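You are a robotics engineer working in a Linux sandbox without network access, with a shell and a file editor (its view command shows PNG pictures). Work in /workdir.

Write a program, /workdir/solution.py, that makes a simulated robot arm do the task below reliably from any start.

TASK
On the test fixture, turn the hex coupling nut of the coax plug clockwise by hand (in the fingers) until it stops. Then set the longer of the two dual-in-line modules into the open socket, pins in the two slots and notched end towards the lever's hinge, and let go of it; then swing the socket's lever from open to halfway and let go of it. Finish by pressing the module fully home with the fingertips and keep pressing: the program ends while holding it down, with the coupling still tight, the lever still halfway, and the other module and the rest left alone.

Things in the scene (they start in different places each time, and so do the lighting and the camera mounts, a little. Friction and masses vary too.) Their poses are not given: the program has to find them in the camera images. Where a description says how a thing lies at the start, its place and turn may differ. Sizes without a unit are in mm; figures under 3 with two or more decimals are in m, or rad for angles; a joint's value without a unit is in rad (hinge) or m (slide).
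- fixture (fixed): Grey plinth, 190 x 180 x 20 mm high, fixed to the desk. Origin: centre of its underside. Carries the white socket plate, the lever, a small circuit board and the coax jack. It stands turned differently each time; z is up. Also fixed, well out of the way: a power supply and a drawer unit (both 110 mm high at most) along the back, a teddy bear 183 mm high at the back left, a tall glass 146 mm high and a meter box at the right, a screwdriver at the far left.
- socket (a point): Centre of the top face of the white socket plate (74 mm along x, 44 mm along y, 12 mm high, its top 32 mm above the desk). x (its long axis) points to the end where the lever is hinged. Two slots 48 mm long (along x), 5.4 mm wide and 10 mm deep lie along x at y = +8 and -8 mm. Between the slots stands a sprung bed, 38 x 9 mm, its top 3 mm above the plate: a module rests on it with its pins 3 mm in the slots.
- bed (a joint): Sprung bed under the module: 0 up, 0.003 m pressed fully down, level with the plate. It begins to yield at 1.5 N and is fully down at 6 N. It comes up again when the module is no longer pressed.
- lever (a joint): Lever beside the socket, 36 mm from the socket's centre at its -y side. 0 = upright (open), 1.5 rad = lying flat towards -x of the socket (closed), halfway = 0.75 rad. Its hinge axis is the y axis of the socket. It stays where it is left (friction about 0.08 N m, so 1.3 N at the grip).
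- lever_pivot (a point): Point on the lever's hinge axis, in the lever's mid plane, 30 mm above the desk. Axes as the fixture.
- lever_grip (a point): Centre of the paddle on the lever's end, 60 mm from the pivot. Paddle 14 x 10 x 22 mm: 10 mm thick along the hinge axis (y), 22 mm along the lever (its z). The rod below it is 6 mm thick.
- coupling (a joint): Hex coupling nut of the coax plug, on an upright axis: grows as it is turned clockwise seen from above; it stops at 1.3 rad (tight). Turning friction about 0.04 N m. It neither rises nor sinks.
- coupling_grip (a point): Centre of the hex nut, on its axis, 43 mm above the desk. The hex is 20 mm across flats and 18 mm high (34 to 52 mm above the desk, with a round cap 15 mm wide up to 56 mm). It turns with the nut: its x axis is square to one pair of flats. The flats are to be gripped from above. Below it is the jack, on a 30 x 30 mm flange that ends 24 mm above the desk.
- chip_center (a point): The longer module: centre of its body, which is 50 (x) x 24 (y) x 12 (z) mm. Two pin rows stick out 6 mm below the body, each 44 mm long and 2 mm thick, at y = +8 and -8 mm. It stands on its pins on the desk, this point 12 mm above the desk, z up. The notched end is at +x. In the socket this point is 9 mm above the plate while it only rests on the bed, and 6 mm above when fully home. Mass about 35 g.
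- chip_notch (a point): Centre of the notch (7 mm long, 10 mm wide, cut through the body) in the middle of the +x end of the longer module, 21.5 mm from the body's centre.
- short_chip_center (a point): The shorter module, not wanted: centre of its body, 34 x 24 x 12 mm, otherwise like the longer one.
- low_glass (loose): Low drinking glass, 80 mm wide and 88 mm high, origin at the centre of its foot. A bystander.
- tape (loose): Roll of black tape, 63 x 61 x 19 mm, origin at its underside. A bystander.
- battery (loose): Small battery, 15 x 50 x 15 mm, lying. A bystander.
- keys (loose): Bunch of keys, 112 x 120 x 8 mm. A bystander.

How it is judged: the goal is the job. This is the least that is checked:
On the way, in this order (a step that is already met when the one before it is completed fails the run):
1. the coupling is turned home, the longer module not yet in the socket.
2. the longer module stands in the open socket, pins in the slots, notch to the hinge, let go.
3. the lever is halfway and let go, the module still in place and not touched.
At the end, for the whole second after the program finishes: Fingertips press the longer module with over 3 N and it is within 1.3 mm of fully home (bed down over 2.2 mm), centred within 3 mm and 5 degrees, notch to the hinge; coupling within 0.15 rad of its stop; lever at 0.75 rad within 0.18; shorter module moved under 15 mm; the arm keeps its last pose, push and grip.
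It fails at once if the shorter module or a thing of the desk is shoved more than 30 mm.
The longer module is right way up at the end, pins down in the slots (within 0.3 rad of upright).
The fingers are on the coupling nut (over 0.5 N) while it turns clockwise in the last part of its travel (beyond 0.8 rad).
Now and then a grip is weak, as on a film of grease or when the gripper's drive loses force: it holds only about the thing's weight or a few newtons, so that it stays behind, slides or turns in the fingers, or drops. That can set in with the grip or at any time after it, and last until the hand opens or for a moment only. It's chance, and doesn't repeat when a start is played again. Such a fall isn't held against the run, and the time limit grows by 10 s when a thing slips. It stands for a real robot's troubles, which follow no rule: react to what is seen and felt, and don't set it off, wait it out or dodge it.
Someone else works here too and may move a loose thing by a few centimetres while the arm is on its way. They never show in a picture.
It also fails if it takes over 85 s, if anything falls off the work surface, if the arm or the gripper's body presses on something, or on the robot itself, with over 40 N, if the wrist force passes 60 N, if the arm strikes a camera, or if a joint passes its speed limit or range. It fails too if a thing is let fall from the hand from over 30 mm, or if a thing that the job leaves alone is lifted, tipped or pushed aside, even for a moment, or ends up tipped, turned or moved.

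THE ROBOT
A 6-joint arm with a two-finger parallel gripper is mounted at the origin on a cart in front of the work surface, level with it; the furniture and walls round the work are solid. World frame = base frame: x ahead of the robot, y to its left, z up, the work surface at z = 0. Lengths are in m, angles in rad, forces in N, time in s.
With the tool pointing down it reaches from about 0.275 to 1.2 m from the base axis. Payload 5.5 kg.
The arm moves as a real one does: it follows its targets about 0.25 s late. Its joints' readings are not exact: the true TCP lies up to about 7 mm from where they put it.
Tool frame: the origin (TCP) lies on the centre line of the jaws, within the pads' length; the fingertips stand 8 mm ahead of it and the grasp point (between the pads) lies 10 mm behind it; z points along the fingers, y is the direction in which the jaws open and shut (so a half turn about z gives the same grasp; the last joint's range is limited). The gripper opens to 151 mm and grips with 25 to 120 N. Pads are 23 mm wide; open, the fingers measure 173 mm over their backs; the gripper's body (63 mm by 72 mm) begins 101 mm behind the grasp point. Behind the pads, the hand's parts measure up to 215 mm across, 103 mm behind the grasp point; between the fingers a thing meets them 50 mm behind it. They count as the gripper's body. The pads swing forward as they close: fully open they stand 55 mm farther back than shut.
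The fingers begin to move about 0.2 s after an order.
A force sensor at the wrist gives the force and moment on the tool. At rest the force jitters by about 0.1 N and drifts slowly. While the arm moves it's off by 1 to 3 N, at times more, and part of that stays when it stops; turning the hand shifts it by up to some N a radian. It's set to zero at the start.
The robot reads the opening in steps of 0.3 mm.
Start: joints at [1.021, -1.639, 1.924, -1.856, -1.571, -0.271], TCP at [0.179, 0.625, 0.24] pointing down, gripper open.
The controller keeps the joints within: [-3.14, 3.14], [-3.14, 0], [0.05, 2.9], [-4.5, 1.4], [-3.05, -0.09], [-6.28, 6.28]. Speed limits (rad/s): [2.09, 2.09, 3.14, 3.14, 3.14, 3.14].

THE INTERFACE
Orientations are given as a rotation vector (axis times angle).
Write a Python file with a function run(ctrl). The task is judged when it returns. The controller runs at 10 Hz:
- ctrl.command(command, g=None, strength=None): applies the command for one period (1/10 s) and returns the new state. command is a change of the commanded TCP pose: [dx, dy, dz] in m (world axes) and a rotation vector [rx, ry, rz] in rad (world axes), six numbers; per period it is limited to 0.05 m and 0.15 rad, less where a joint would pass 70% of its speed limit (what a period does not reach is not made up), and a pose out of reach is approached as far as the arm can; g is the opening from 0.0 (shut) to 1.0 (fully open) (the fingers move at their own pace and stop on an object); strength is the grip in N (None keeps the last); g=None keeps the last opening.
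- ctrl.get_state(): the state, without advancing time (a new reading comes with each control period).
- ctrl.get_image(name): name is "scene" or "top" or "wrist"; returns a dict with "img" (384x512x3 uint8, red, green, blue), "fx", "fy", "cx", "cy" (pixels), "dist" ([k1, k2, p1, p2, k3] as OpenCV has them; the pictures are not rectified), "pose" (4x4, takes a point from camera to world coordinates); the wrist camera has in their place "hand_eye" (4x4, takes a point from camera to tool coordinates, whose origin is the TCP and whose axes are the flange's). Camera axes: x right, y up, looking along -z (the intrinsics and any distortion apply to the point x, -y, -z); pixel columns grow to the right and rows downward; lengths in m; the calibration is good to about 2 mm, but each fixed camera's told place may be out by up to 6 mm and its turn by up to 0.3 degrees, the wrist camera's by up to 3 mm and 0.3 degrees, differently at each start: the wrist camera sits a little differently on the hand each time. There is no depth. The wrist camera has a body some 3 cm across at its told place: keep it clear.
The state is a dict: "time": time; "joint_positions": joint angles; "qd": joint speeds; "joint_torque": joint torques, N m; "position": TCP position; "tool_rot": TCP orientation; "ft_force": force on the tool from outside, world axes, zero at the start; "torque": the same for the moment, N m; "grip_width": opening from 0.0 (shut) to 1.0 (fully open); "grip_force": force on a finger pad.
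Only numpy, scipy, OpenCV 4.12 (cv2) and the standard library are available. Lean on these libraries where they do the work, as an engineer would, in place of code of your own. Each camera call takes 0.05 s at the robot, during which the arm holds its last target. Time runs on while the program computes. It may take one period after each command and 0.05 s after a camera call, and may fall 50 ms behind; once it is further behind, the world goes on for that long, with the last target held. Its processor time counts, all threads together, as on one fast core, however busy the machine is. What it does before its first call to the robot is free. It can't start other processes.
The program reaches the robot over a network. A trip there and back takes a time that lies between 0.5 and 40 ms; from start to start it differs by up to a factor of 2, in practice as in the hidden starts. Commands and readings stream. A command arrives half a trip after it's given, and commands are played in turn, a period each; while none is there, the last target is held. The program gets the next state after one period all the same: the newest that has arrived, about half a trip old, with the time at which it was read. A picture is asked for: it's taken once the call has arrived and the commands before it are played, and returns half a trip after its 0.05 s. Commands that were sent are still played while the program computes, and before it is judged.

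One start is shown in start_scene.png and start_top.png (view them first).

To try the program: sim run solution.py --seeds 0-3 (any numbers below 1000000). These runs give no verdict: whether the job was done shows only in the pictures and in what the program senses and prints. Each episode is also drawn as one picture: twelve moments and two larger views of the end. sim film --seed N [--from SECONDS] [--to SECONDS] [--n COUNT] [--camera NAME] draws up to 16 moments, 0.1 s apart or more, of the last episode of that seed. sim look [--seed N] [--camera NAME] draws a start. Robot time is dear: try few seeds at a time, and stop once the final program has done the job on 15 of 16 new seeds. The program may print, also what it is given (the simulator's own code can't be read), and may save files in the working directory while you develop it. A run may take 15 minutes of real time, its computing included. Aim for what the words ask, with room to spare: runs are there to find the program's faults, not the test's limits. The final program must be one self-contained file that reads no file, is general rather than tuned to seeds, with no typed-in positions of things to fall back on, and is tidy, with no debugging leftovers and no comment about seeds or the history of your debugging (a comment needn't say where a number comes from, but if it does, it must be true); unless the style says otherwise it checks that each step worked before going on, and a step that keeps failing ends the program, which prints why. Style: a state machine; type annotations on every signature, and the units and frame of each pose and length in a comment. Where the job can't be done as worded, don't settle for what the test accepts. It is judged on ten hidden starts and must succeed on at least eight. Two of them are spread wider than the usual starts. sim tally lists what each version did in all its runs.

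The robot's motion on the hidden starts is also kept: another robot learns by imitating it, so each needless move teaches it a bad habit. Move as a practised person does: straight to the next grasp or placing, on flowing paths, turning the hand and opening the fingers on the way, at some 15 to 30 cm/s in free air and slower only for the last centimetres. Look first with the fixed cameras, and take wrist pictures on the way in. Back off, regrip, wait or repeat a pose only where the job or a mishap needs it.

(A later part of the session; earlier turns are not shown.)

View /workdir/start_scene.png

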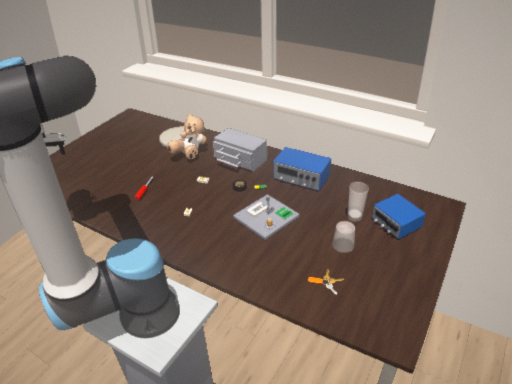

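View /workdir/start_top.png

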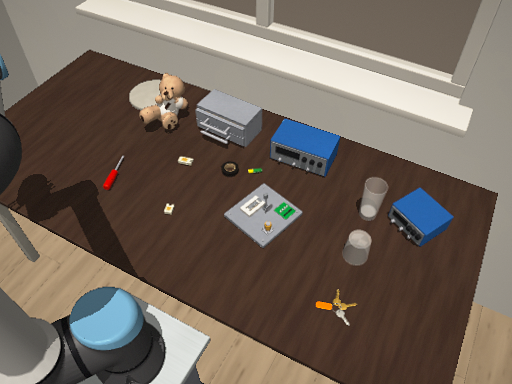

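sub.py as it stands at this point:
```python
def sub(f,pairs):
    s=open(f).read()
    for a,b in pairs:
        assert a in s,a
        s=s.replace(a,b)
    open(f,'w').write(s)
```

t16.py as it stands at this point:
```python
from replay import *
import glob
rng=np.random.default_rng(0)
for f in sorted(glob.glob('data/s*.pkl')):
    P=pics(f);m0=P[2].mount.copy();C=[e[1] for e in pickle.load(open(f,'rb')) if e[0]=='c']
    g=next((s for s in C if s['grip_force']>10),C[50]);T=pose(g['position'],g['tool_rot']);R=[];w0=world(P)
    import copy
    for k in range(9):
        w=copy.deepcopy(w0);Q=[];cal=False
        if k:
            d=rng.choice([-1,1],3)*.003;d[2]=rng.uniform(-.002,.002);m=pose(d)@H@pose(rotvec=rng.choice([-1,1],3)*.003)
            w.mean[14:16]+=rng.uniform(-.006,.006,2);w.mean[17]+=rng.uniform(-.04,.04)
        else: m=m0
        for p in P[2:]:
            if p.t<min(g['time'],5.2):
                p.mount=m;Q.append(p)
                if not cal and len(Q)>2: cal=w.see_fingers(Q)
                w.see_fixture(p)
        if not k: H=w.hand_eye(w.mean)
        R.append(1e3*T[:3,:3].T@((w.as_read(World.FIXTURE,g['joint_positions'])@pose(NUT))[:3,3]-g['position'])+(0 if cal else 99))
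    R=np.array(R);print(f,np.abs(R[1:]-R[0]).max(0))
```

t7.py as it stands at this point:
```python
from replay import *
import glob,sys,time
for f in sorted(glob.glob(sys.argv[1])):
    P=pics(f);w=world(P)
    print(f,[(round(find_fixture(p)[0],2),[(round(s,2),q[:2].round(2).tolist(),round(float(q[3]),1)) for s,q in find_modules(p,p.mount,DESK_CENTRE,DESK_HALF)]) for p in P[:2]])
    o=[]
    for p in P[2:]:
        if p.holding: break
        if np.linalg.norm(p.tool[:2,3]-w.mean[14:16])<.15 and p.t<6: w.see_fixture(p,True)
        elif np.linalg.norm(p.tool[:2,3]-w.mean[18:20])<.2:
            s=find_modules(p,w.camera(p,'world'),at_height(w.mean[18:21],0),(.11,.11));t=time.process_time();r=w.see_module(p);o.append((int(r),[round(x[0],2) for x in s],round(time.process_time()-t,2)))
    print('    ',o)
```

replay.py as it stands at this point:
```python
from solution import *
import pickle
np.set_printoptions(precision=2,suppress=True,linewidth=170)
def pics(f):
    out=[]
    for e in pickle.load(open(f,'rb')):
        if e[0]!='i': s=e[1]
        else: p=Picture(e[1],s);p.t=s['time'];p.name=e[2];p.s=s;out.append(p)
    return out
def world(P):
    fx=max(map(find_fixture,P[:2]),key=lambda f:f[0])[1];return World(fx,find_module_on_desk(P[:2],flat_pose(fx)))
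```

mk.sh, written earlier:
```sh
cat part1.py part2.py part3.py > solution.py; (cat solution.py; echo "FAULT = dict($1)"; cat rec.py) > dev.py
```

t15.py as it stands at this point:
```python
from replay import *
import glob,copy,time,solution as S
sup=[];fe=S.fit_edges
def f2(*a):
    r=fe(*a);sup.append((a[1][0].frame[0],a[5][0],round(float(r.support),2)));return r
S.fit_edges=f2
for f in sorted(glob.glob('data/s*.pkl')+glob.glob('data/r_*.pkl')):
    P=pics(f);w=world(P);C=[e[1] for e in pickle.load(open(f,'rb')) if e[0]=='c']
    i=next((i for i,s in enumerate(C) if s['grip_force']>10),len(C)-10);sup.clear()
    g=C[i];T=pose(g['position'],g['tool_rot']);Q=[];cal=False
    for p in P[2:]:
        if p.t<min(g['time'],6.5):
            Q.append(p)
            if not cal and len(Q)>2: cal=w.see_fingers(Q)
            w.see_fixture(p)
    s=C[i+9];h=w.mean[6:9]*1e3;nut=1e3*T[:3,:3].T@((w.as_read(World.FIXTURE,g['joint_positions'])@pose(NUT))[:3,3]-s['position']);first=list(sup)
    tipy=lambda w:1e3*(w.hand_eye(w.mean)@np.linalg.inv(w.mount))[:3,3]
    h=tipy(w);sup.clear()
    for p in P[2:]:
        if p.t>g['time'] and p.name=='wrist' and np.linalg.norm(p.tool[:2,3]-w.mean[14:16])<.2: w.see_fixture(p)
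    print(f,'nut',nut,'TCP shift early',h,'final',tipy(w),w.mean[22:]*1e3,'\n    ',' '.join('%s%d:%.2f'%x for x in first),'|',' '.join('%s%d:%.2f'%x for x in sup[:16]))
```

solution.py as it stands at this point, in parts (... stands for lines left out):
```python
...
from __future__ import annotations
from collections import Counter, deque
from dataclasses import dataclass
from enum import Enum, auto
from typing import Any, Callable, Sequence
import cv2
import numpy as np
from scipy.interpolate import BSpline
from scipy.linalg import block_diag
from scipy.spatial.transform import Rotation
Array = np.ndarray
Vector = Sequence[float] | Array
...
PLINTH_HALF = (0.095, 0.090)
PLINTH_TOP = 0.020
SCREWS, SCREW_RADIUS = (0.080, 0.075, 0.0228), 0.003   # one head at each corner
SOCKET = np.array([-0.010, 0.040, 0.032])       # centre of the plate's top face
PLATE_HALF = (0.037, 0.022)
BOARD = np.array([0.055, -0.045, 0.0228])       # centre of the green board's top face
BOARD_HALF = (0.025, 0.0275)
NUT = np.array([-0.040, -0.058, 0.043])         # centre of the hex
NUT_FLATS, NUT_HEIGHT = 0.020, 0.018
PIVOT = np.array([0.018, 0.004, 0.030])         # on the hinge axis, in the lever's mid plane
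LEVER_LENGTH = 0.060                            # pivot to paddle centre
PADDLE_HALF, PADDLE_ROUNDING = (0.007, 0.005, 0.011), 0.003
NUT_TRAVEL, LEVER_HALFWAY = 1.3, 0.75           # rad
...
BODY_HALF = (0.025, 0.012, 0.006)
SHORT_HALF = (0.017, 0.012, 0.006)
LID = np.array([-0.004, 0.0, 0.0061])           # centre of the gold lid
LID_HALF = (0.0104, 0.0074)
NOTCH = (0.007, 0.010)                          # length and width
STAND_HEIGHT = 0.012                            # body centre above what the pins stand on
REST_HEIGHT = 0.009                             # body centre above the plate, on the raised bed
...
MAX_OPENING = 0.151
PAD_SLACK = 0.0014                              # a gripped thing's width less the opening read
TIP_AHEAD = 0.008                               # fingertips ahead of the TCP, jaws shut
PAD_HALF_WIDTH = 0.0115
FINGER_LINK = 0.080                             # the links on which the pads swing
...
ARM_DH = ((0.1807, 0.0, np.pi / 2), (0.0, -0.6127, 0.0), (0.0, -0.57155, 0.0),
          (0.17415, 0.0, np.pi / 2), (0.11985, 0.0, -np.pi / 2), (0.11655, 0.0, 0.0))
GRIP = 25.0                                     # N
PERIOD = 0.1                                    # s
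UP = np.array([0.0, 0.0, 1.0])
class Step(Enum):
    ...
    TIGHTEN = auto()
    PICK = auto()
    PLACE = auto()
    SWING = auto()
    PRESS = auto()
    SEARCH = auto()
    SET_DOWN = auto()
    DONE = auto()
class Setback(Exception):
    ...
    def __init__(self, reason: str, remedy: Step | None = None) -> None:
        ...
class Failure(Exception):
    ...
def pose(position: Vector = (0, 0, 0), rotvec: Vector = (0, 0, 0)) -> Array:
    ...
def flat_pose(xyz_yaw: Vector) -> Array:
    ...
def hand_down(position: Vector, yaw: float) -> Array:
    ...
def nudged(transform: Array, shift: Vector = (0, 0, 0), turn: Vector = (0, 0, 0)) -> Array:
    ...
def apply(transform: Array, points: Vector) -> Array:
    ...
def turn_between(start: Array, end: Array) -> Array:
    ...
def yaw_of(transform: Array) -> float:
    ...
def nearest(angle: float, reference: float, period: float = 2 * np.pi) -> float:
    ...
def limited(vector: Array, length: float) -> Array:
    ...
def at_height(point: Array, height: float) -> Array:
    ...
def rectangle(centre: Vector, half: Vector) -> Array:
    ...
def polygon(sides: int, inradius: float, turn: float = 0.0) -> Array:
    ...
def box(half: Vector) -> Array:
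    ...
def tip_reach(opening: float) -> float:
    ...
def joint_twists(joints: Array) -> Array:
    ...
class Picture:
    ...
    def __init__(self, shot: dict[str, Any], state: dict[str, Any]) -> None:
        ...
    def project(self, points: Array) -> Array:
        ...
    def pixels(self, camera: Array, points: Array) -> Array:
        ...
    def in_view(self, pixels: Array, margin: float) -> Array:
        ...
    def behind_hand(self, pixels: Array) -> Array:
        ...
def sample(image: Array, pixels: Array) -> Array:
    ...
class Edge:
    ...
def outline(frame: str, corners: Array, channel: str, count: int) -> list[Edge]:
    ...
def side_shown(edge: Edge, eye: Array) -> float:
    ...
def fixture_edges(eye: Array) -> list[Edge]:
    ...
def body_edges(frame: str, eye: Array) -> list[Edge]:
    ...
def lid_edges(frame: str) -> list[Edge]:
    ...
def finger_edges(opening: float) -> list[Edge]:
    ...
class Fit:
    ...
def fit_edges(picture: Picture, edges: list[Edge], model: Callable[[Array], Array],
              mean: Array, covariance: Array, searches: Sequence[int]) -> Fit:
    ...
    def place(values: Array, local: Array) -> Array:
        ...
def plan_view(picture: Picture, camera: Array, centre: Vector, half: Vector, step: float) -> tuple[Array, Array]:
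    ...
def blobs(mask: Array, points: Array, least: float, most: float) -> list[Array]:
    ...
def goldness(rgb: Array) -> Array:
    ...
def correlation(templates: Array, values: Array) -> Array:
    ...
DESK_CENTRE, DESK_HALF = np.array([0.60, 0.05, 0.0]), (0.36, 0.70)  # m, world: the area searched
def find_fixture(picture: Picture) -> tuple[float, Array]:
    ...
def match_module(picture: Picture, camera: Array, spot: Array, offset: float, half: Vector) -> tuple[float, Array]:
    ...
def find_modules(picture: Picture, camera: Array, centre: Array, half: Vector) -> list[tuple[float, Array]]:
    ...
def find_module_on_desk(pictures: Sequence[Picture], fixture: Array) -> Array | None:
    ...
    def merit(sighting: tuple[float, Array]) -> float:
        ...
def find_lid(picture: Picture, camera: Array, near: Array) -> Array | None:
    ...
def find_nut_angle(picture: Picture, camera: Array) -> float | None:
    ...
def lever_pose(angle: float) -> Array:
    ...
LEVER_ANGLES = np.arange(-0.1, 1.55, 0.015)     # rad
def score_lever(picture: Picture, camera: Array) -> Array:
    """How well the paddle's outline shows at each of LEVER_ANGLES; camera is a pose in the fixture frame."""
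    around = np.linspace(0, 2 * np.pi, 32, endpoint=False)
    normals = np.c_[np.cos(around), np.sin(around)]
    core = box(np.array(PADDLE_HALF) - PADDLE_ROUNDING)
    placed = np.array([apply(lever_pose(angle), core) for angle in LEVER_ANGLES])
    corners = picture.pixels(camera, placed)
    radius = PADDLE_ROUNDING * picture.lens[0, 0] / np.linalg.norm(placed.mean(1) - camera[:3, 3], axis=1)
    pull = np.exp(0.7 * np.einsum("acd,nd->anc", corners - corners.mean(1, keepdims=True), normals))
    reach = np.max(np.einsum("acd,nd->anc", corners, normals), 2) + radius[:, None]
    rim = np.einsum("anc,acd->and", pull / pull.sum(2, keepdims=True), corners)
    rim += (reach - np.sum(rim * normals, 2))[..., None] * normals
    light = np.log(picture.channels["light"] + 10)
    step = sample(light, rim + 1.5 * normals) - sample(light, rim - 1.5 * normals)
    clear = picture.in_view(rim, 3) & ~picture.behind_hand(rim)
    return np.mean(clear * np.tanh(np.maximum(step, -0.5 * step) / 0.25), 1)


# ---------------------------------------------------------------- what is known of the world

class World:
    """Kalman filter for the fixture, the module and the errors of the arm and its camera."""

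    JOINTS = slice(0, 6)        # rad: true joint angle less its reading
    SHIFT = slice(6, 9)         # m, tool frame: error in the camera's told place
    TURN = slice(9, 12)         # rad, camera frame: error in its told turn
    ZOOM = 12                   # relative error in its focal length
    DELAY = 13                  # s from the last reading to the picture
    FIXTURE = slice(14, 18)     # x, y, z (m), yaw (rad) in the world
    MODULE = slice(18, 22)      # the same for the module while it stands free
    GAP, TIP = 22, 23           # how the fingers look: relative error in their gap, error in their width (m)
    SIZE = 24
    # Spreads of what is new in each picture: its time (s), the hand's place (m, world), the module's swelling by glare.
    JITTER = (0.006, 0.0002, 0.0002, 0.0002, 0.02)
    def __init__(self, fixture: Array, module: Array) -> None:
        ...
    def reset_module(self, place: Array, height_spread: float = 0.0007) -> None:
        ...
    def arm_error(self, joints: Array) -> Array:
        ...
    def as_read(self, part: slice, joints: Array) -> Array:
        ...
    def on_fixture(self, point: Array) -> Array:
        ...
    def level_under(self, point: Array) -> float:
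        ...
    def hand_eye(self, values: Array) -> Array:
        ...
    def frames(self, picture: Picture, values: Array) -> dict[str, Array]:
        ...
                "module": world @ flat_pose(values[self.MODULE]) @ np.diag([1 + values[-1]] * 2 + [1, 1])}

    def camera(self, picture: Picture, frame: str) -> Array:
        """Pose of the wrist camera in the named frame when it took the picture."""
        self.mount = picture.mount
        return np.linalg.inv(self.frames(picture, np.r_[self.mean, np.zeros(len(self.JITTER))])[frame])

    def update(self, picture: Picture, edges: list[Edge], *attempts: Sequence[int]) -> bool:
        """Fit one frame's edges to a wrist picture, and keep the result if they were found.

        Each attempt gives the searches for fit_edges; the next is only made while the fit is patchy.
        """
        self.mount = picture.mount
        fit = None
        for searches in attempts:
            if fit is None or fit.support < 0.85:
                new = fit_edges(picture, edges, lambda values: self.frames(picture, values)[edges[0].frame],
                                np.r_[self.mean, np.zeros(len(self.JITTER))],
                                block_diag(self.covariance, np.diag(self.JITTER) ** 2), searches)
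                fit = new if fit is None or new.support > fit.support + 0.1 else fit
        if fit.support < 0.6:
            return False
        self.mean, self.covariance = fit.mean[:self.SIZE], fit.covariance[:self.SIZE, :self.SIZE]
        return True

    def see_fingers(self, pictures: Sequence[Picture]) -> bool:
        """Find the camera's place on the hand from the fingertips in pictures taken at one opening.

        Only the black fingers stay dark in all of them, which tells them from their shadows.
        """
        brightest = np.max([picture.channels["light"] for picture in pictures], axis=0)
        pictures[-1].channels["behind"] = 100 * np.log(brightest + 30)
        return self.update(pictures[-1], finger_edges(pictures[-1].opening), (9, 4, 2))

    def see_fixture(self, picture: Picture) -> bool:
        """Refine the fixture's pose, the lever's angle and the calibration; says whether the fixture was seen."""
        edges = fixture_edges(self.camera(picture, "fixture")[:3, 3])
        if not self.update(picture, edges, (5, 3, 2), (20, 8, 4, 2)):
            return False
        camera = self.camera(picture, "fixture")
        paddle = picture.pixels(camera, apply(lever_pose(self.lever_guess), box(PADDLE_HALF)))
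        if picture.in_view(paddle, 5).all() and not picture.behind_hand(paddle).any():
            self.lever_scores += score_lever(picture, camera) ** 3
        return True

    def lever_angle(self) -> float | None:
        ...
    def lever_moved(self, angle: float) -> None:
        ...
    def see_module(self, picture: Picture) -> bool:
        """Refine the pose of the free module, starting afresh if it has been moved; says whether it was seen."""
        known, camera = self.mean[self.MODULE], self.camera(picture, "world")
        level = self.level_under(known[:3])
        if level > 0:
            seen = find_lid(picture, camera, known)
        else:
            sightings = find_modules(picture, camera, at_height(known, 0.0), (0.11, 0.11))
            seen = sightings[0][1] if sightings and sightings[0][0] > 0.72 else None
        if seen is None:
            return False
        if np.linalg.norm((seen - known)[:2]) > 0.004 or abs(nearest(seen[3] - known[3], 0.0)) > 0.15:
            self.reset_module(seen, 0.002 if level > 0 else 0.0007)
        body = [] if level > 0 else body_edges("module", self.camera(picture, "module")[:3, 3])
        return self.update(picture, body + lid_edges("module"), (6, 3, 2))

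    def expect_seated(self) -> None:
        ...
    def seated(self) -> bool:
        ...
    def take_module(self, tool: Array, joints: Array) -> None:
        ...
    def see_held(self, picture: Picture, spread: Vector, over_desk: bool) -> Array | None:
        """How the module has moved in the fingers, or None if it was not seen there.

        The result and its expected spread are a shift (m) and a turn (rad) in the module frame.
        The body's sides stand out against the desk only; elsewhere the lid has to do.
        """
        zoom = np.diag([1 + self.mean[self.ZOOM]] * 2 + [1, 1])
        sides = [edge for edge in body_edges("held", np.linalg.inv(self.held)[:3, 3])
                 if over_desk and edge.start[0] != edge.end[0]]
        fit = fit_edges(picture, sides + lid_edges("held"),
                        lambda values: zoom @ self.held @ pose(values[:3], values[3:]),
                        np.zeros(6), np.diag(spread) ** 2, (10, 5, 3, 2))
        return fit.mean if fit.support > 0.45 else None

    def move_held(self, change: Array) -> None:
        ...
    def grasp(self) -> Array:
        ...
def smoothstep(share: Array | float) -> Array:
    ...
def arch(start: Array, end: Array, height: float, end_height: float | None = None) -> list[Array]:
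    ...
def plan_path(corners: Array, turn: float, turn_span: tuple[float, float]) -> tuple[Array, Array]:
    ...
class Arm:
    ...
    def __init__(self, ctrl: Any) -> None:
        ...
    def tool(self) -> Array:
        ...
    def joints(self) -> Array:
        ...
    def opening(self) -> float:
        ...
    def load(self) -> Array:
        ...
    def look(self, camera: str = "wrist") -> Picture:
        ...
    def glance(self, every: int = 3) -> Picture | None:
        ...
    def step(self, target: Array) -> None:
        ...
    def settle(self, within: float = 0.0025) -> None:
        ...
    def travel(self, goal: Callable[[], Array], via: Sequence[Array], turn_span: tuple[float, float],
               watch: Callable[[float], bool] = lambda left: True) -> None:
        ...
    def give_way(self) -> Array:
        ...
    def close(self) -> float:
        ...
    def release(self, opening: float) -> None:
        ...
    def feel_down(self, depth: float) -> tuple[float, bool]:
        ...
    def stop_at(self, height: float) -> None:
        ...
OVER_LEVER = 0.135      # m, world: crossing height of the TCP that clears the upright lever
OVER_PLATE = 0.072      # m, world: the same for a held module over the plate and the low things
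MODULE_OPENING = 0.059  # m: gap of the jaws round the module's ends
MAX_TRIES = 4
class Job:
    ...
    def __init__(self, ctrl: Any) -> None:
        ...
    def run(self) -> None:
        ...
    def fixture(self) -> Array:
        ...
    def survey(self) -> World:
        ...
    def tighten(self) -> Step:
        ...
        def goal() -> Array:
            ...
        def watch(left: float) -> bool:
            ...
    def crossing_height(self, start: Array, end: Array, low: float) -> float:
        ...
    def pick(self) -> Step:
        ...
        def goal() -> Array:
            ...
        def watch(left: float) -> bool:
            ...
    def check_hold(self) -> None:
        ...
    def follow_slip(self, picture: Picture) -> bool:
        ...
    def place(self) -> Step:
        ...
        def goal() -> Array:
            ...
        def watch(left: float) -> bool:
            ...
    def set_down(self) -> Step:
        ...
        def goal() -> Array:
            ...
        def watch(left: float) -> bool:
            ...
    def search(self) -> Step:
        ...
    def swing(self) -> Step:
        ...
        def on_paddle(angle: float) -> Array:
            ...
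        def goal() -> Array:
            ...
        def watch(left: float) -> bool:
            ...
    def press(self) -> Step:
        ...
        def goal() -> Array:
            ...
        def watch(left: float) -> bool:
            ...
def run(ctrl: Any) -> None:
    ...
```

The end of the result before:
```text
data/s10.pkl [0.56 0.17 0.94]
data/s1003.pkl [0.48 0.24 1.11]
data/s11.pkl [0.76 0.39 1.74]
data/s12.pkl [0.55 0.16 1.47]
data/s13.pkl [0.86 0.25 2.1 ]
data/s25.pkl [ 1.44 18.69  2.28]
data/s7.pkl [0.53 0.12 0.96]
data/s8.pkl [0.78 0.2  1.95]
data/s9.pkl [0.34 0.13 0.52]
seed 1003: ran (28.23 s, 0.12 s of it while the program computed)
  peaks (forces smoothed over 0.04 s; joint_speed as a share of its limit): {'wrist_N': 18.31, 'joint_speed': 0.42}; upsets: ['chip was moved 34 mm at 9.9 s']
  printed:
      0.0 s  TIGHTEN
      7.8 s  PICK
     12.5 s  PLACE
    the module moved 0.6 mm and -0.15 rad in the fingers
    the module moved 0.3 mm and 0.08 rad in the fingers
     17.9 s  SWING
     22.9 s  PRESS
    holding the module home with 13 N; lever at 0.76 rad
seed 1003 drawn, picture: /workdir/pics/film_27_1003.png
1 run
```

```bash
cd /workdir; python3 - <<'E'
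from sub import sub
s=open('part3.py').read()
a=s.index("    def update(");b=s.index("        self.mean, self.covariance = fit.mean")
s=s[:a]+'''    def update(self, picture: Picture, edges: list[Edge], search: int, least_support: float) -> bool:
        """Fit one part's edges to a wrist picture, looking up to search (px) away; keep the result if they fit."""
        self.mount = picture.mount
        fit = best_fit(picture, edges, lambda values: self.frames(picture, values)[edges[0].frame],
                       np.r_[self.mean, np.zeros(len(self.JITTER))],
                       block_diag(self.covariance, np.diag(self.JITTER) ** 2), search)
        if fit.support < least_support:
            return False
'''+s[b:]
open('part3.py','w').write(s)
sub('part3.py',[("opening), (9, 4, 2))","opening), 9, 0.75)"),
("        if not self.update(picture, edges, (5, 3, 2), (20, 8, 4, 2)):","        rough = self.covariance[self.FIXTURE, self.FIXTURE][3, 3] > 0.02 ** 2\n        if not self.update(picture, edges, 26 if rough else 18, 0.83 if rough else 0.75):"),
('lid_edges("module"), (6, 3, 2))','lid_edges("module"), 7, 0.6)'),
('''fit = fit_edges(picture, sides + lid_edges("held"),
                        lambda values: zoom @ self.held @ pose(values[:3], values[3:]),
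                        np.zeros(6), np.diag(spread) ** 2, (10, 5, 3, 2))''','''fit = best_fit(picture, sides + lid_edges("held"),
                       lambda values: zoom @ self.held @ pose(values[:3], values[3:]),
                       np.zeros(6), np.diag(spread) ** 2, 10)'''),
("    # Spreads of what is new in each picture: its time (s), the hand's place (m, world), the module's swelling by glare.\n","    # Spreads of what is new in each picture: its time (s), the hand's place (m, world), the module's relative size.\n"),
])
s=open('part1.py').read()
s+='''

def best_fit(picture: Picture, edges: list[Edge], model: Callable[[Array], Array],
             mean: Array, covariance: Array, search: int) -> Fit:
    """As fit_edges, looking close by first, and as far as search (px) only if that fits clearly better.

    Shadows make strong edges too, so the wider search is the more easily misled.
    """
    near = fit_edges(picture, edges, model, mean, covariance, (3, 2))
    if near.support > 0.85:
        return near
    far = fit_edges(picture, edges, model, mean, covariance, (search, search // 2, 3, 2))
    return far if far.support > near.support + 0.1 else near
'''
open('part1.py','w').write(s)
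E
sh mk.sh; awk 'length>120' solution.py; sed -i 's/range(9)/range(17)/' t16.py; python3 t16.py; python3 t15.py | grep data; python3 t7.py 'data/s*.pkl' | grep -v data
cat > t17.py <<'E'
# in-hand tracker: false alarms on recordings, and response to a faked slip
from replay import *
import glob
for f in sorted(glob.glob('data/s*.pkl')):
    P=pics(f);w=world(P);Q=[];o=[];held=None
    for p in P[2:]:
        if p.t<5.2:
            Q.append(p)
            if len(Q)==3: w.see_fingers(Q)
            w.see_fixture(p)
        elif not p.holding:
            held=None
            if np.linalg.norm(p.tool[:2,3]-w.mean[18:20])<.15: w.see_module(p)
        elif held is None:
            w.take_module(p.tool,p.s['joint_positions']);c=w.see_held(p,(0.0002,0.002,0.0001,0.002,0.002,0.005),True)
            if c is None: o.append('X');continue
            w.move_held(c);held=w.held.copy()
        else:
            r=[]
            for dz in (0,.005):
                w.held=held@pose(UP*dz);c=w.see_held(p,(0.0003,0.0003,0.004,0.1,0.002,0.01),False)
                r.append('None' if c is None else '%.2f'%(1e3*np.linalg.norm(np.cross(c[:3]+np.cross(c[3:],LID),w.held[2,:3]))) if dz==0 else '(%.1f,%.2f)'%(c[2]*1e3,c[3]))
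            o.append(''.join(r))
    print(f,*o)
E
python3 t17.py
```

```text
data/s10.pkl [0.65 0.22 1.33]
data/s1003.pkl [0.49 0.24 1.25]
data/s11.pkl [0.68 0.26 1.61]
data/s12.pkl [0.84 0.17 1.93]
data/s13.pkl [0.7  0.2  1.88]
data/s25.pkl [0.79 0.21 2.08]
data/s7.pkl [0.7  0.17 1.83]
data/s8.pkl [0.61 0.24 1.61]
data/s9.pkl [0.52 0.17 1.2 ]
data/r_182730.pkl nut [0.22 0.39 2.15] TCP shift early [-1.17 -1.47  1.44] final [-0.98 -1.75  0.6 ] [-17.48  -0.06] 
data/r_193877.pkl nut [0.16 0.41 1.89] TCP shift early [ 0.55  2.29 -0.  ] final [ 1.17  2.22 -1.23] [-11.38   0.13] 
data/r_201899.pkl nut [-0.22  0.04  3.31] TCP shift early [-1.52  0.62  1.51] final [-1.3   0.56  1.  ] [-9.97  0.07] 
data/r_205571.pkl nut [-0.45  0.24  3.16] TCP shift early [ 1.44 -1.04 -0.12] final [ 1.88 -1.2  -1.13] [-10.76   0.  ] 
data/r_208887.pkl nut [-0.36  0.07  3.16] TCP shift early [-1.09 -1.24  0.53] final [-1.03 -1.17 -0.29] [-7.44 -0.12] 
data/s10.pkl nut [-0.33  0.22 46.65] TCP shift early [ 0.53  2.3  -0.08] final [ 0.57  2.29 -0.19] [-18.03  -0.02] 
data/s1003.pkl nut [2.75 1.14 2.69] TCP shift early [0.22 0.11 0.55] final [ 0.79  0.02 -0.59] [-20.32   0.1 ] 
data/s11.pkl nut [-0.94  0.23  3.42] TCP shift early [ 1.38 -1.03  0.14] final [ 1.9  -1.19 -1.09] [-10.14  -0.  ] 
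data/s12.pkl nut [-0.17  0.04  2.91] TCP shift early [-1.45  0.58  1.44] final [-1.29  0.53  0.96] [-8.93  0.03] 
data/s13.pkl nut [0.26 0.32 2.03] TCP shift early [-1.1  -1.54  1.53] final [-0.88 -1.71  0.65] [-14.93  -0.06] 
data/s25.pkl nut [ 0.13 -0.15  0.12] TCP shift early [0.18 2.29 0.35] final [ 0.36  2.3  -0.09] [-16.56   0.01] 
data/s7.pkl nut [-0.22  0.02  2.06] TCP shift early [-0.4   0.86  0.76] final [-0.14  0.79  0.34] [-11.21   0.09] 
data/s8.pkl nut [-0.14 -0.09  2.75] TCP shift early [0.1  0.86 0.58] final [0.01 0.89 0.64] [-16.65  -0.04] 
data/s9.pkl nut [-0.41 -0.32  3.93] TCP shift early [-1.06 -1.22  0.45] final [-1.14 -1.14 -0.06] [-5.78 -0.15] 
data/s10.pkl
data/s1003.pkl 0.16(-5.1,-0.00) 0.13(-5.2,-0.01) 0.17(-5.1,-0.00) 0.17(-5.0,-0.01) 0.21(-4.9,0.00) 0.14(-5.0,-0.00) 0.15(-5.0,-0.01)
data/s11.pkl 0.14(-5.5,0.04) 0.12(-5.5,0.04) 0.13(-5.4,0.03) 0.13(-5.7,0.03) 0.30(-5.9,0.01)
data/s12.pkl 0.20(-5.3,0.00) 0.20(-4.8,-0.02) 0.20(-4.8,-0.02)
data/s13.pkl 0.14(-4.9,0.02) 0.14(-4.8,0.02) 0.13(-4.9,0.02)
data/s25.pkl 0.12(-4.7,0.02) 0.02(-4.5,-0.02) 0.00(-4.5,-0.02)
data/s7.pkl 0.03(-4.5,-0.03) 0.05(-4.5,-0.03) 0.05(-4.5,-0.03)
data/s8.pkl 0.19(-5.1,0.01) 0.22(-5.3,0.00) 0.22(-5.1,0.01)
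data/s9.pkl 0.06(-4.9,0.00) 0.02(-4.7,0.01) 0.05(-4.7,0.00)
Traceback (most recent call last):
  File "/workdir/t7.py", line 9, in <module>
    if np.linalg.norm(p.tool[:2,3]-w.mean[14:16])<.15 and p.t<6: w.see_fixture(p,True)
                                                                 ~~~~~~~~~~~~~^^^^^^^^
TypeError: World.see_fixture() takes 2 positional arguments but 3 were given
```

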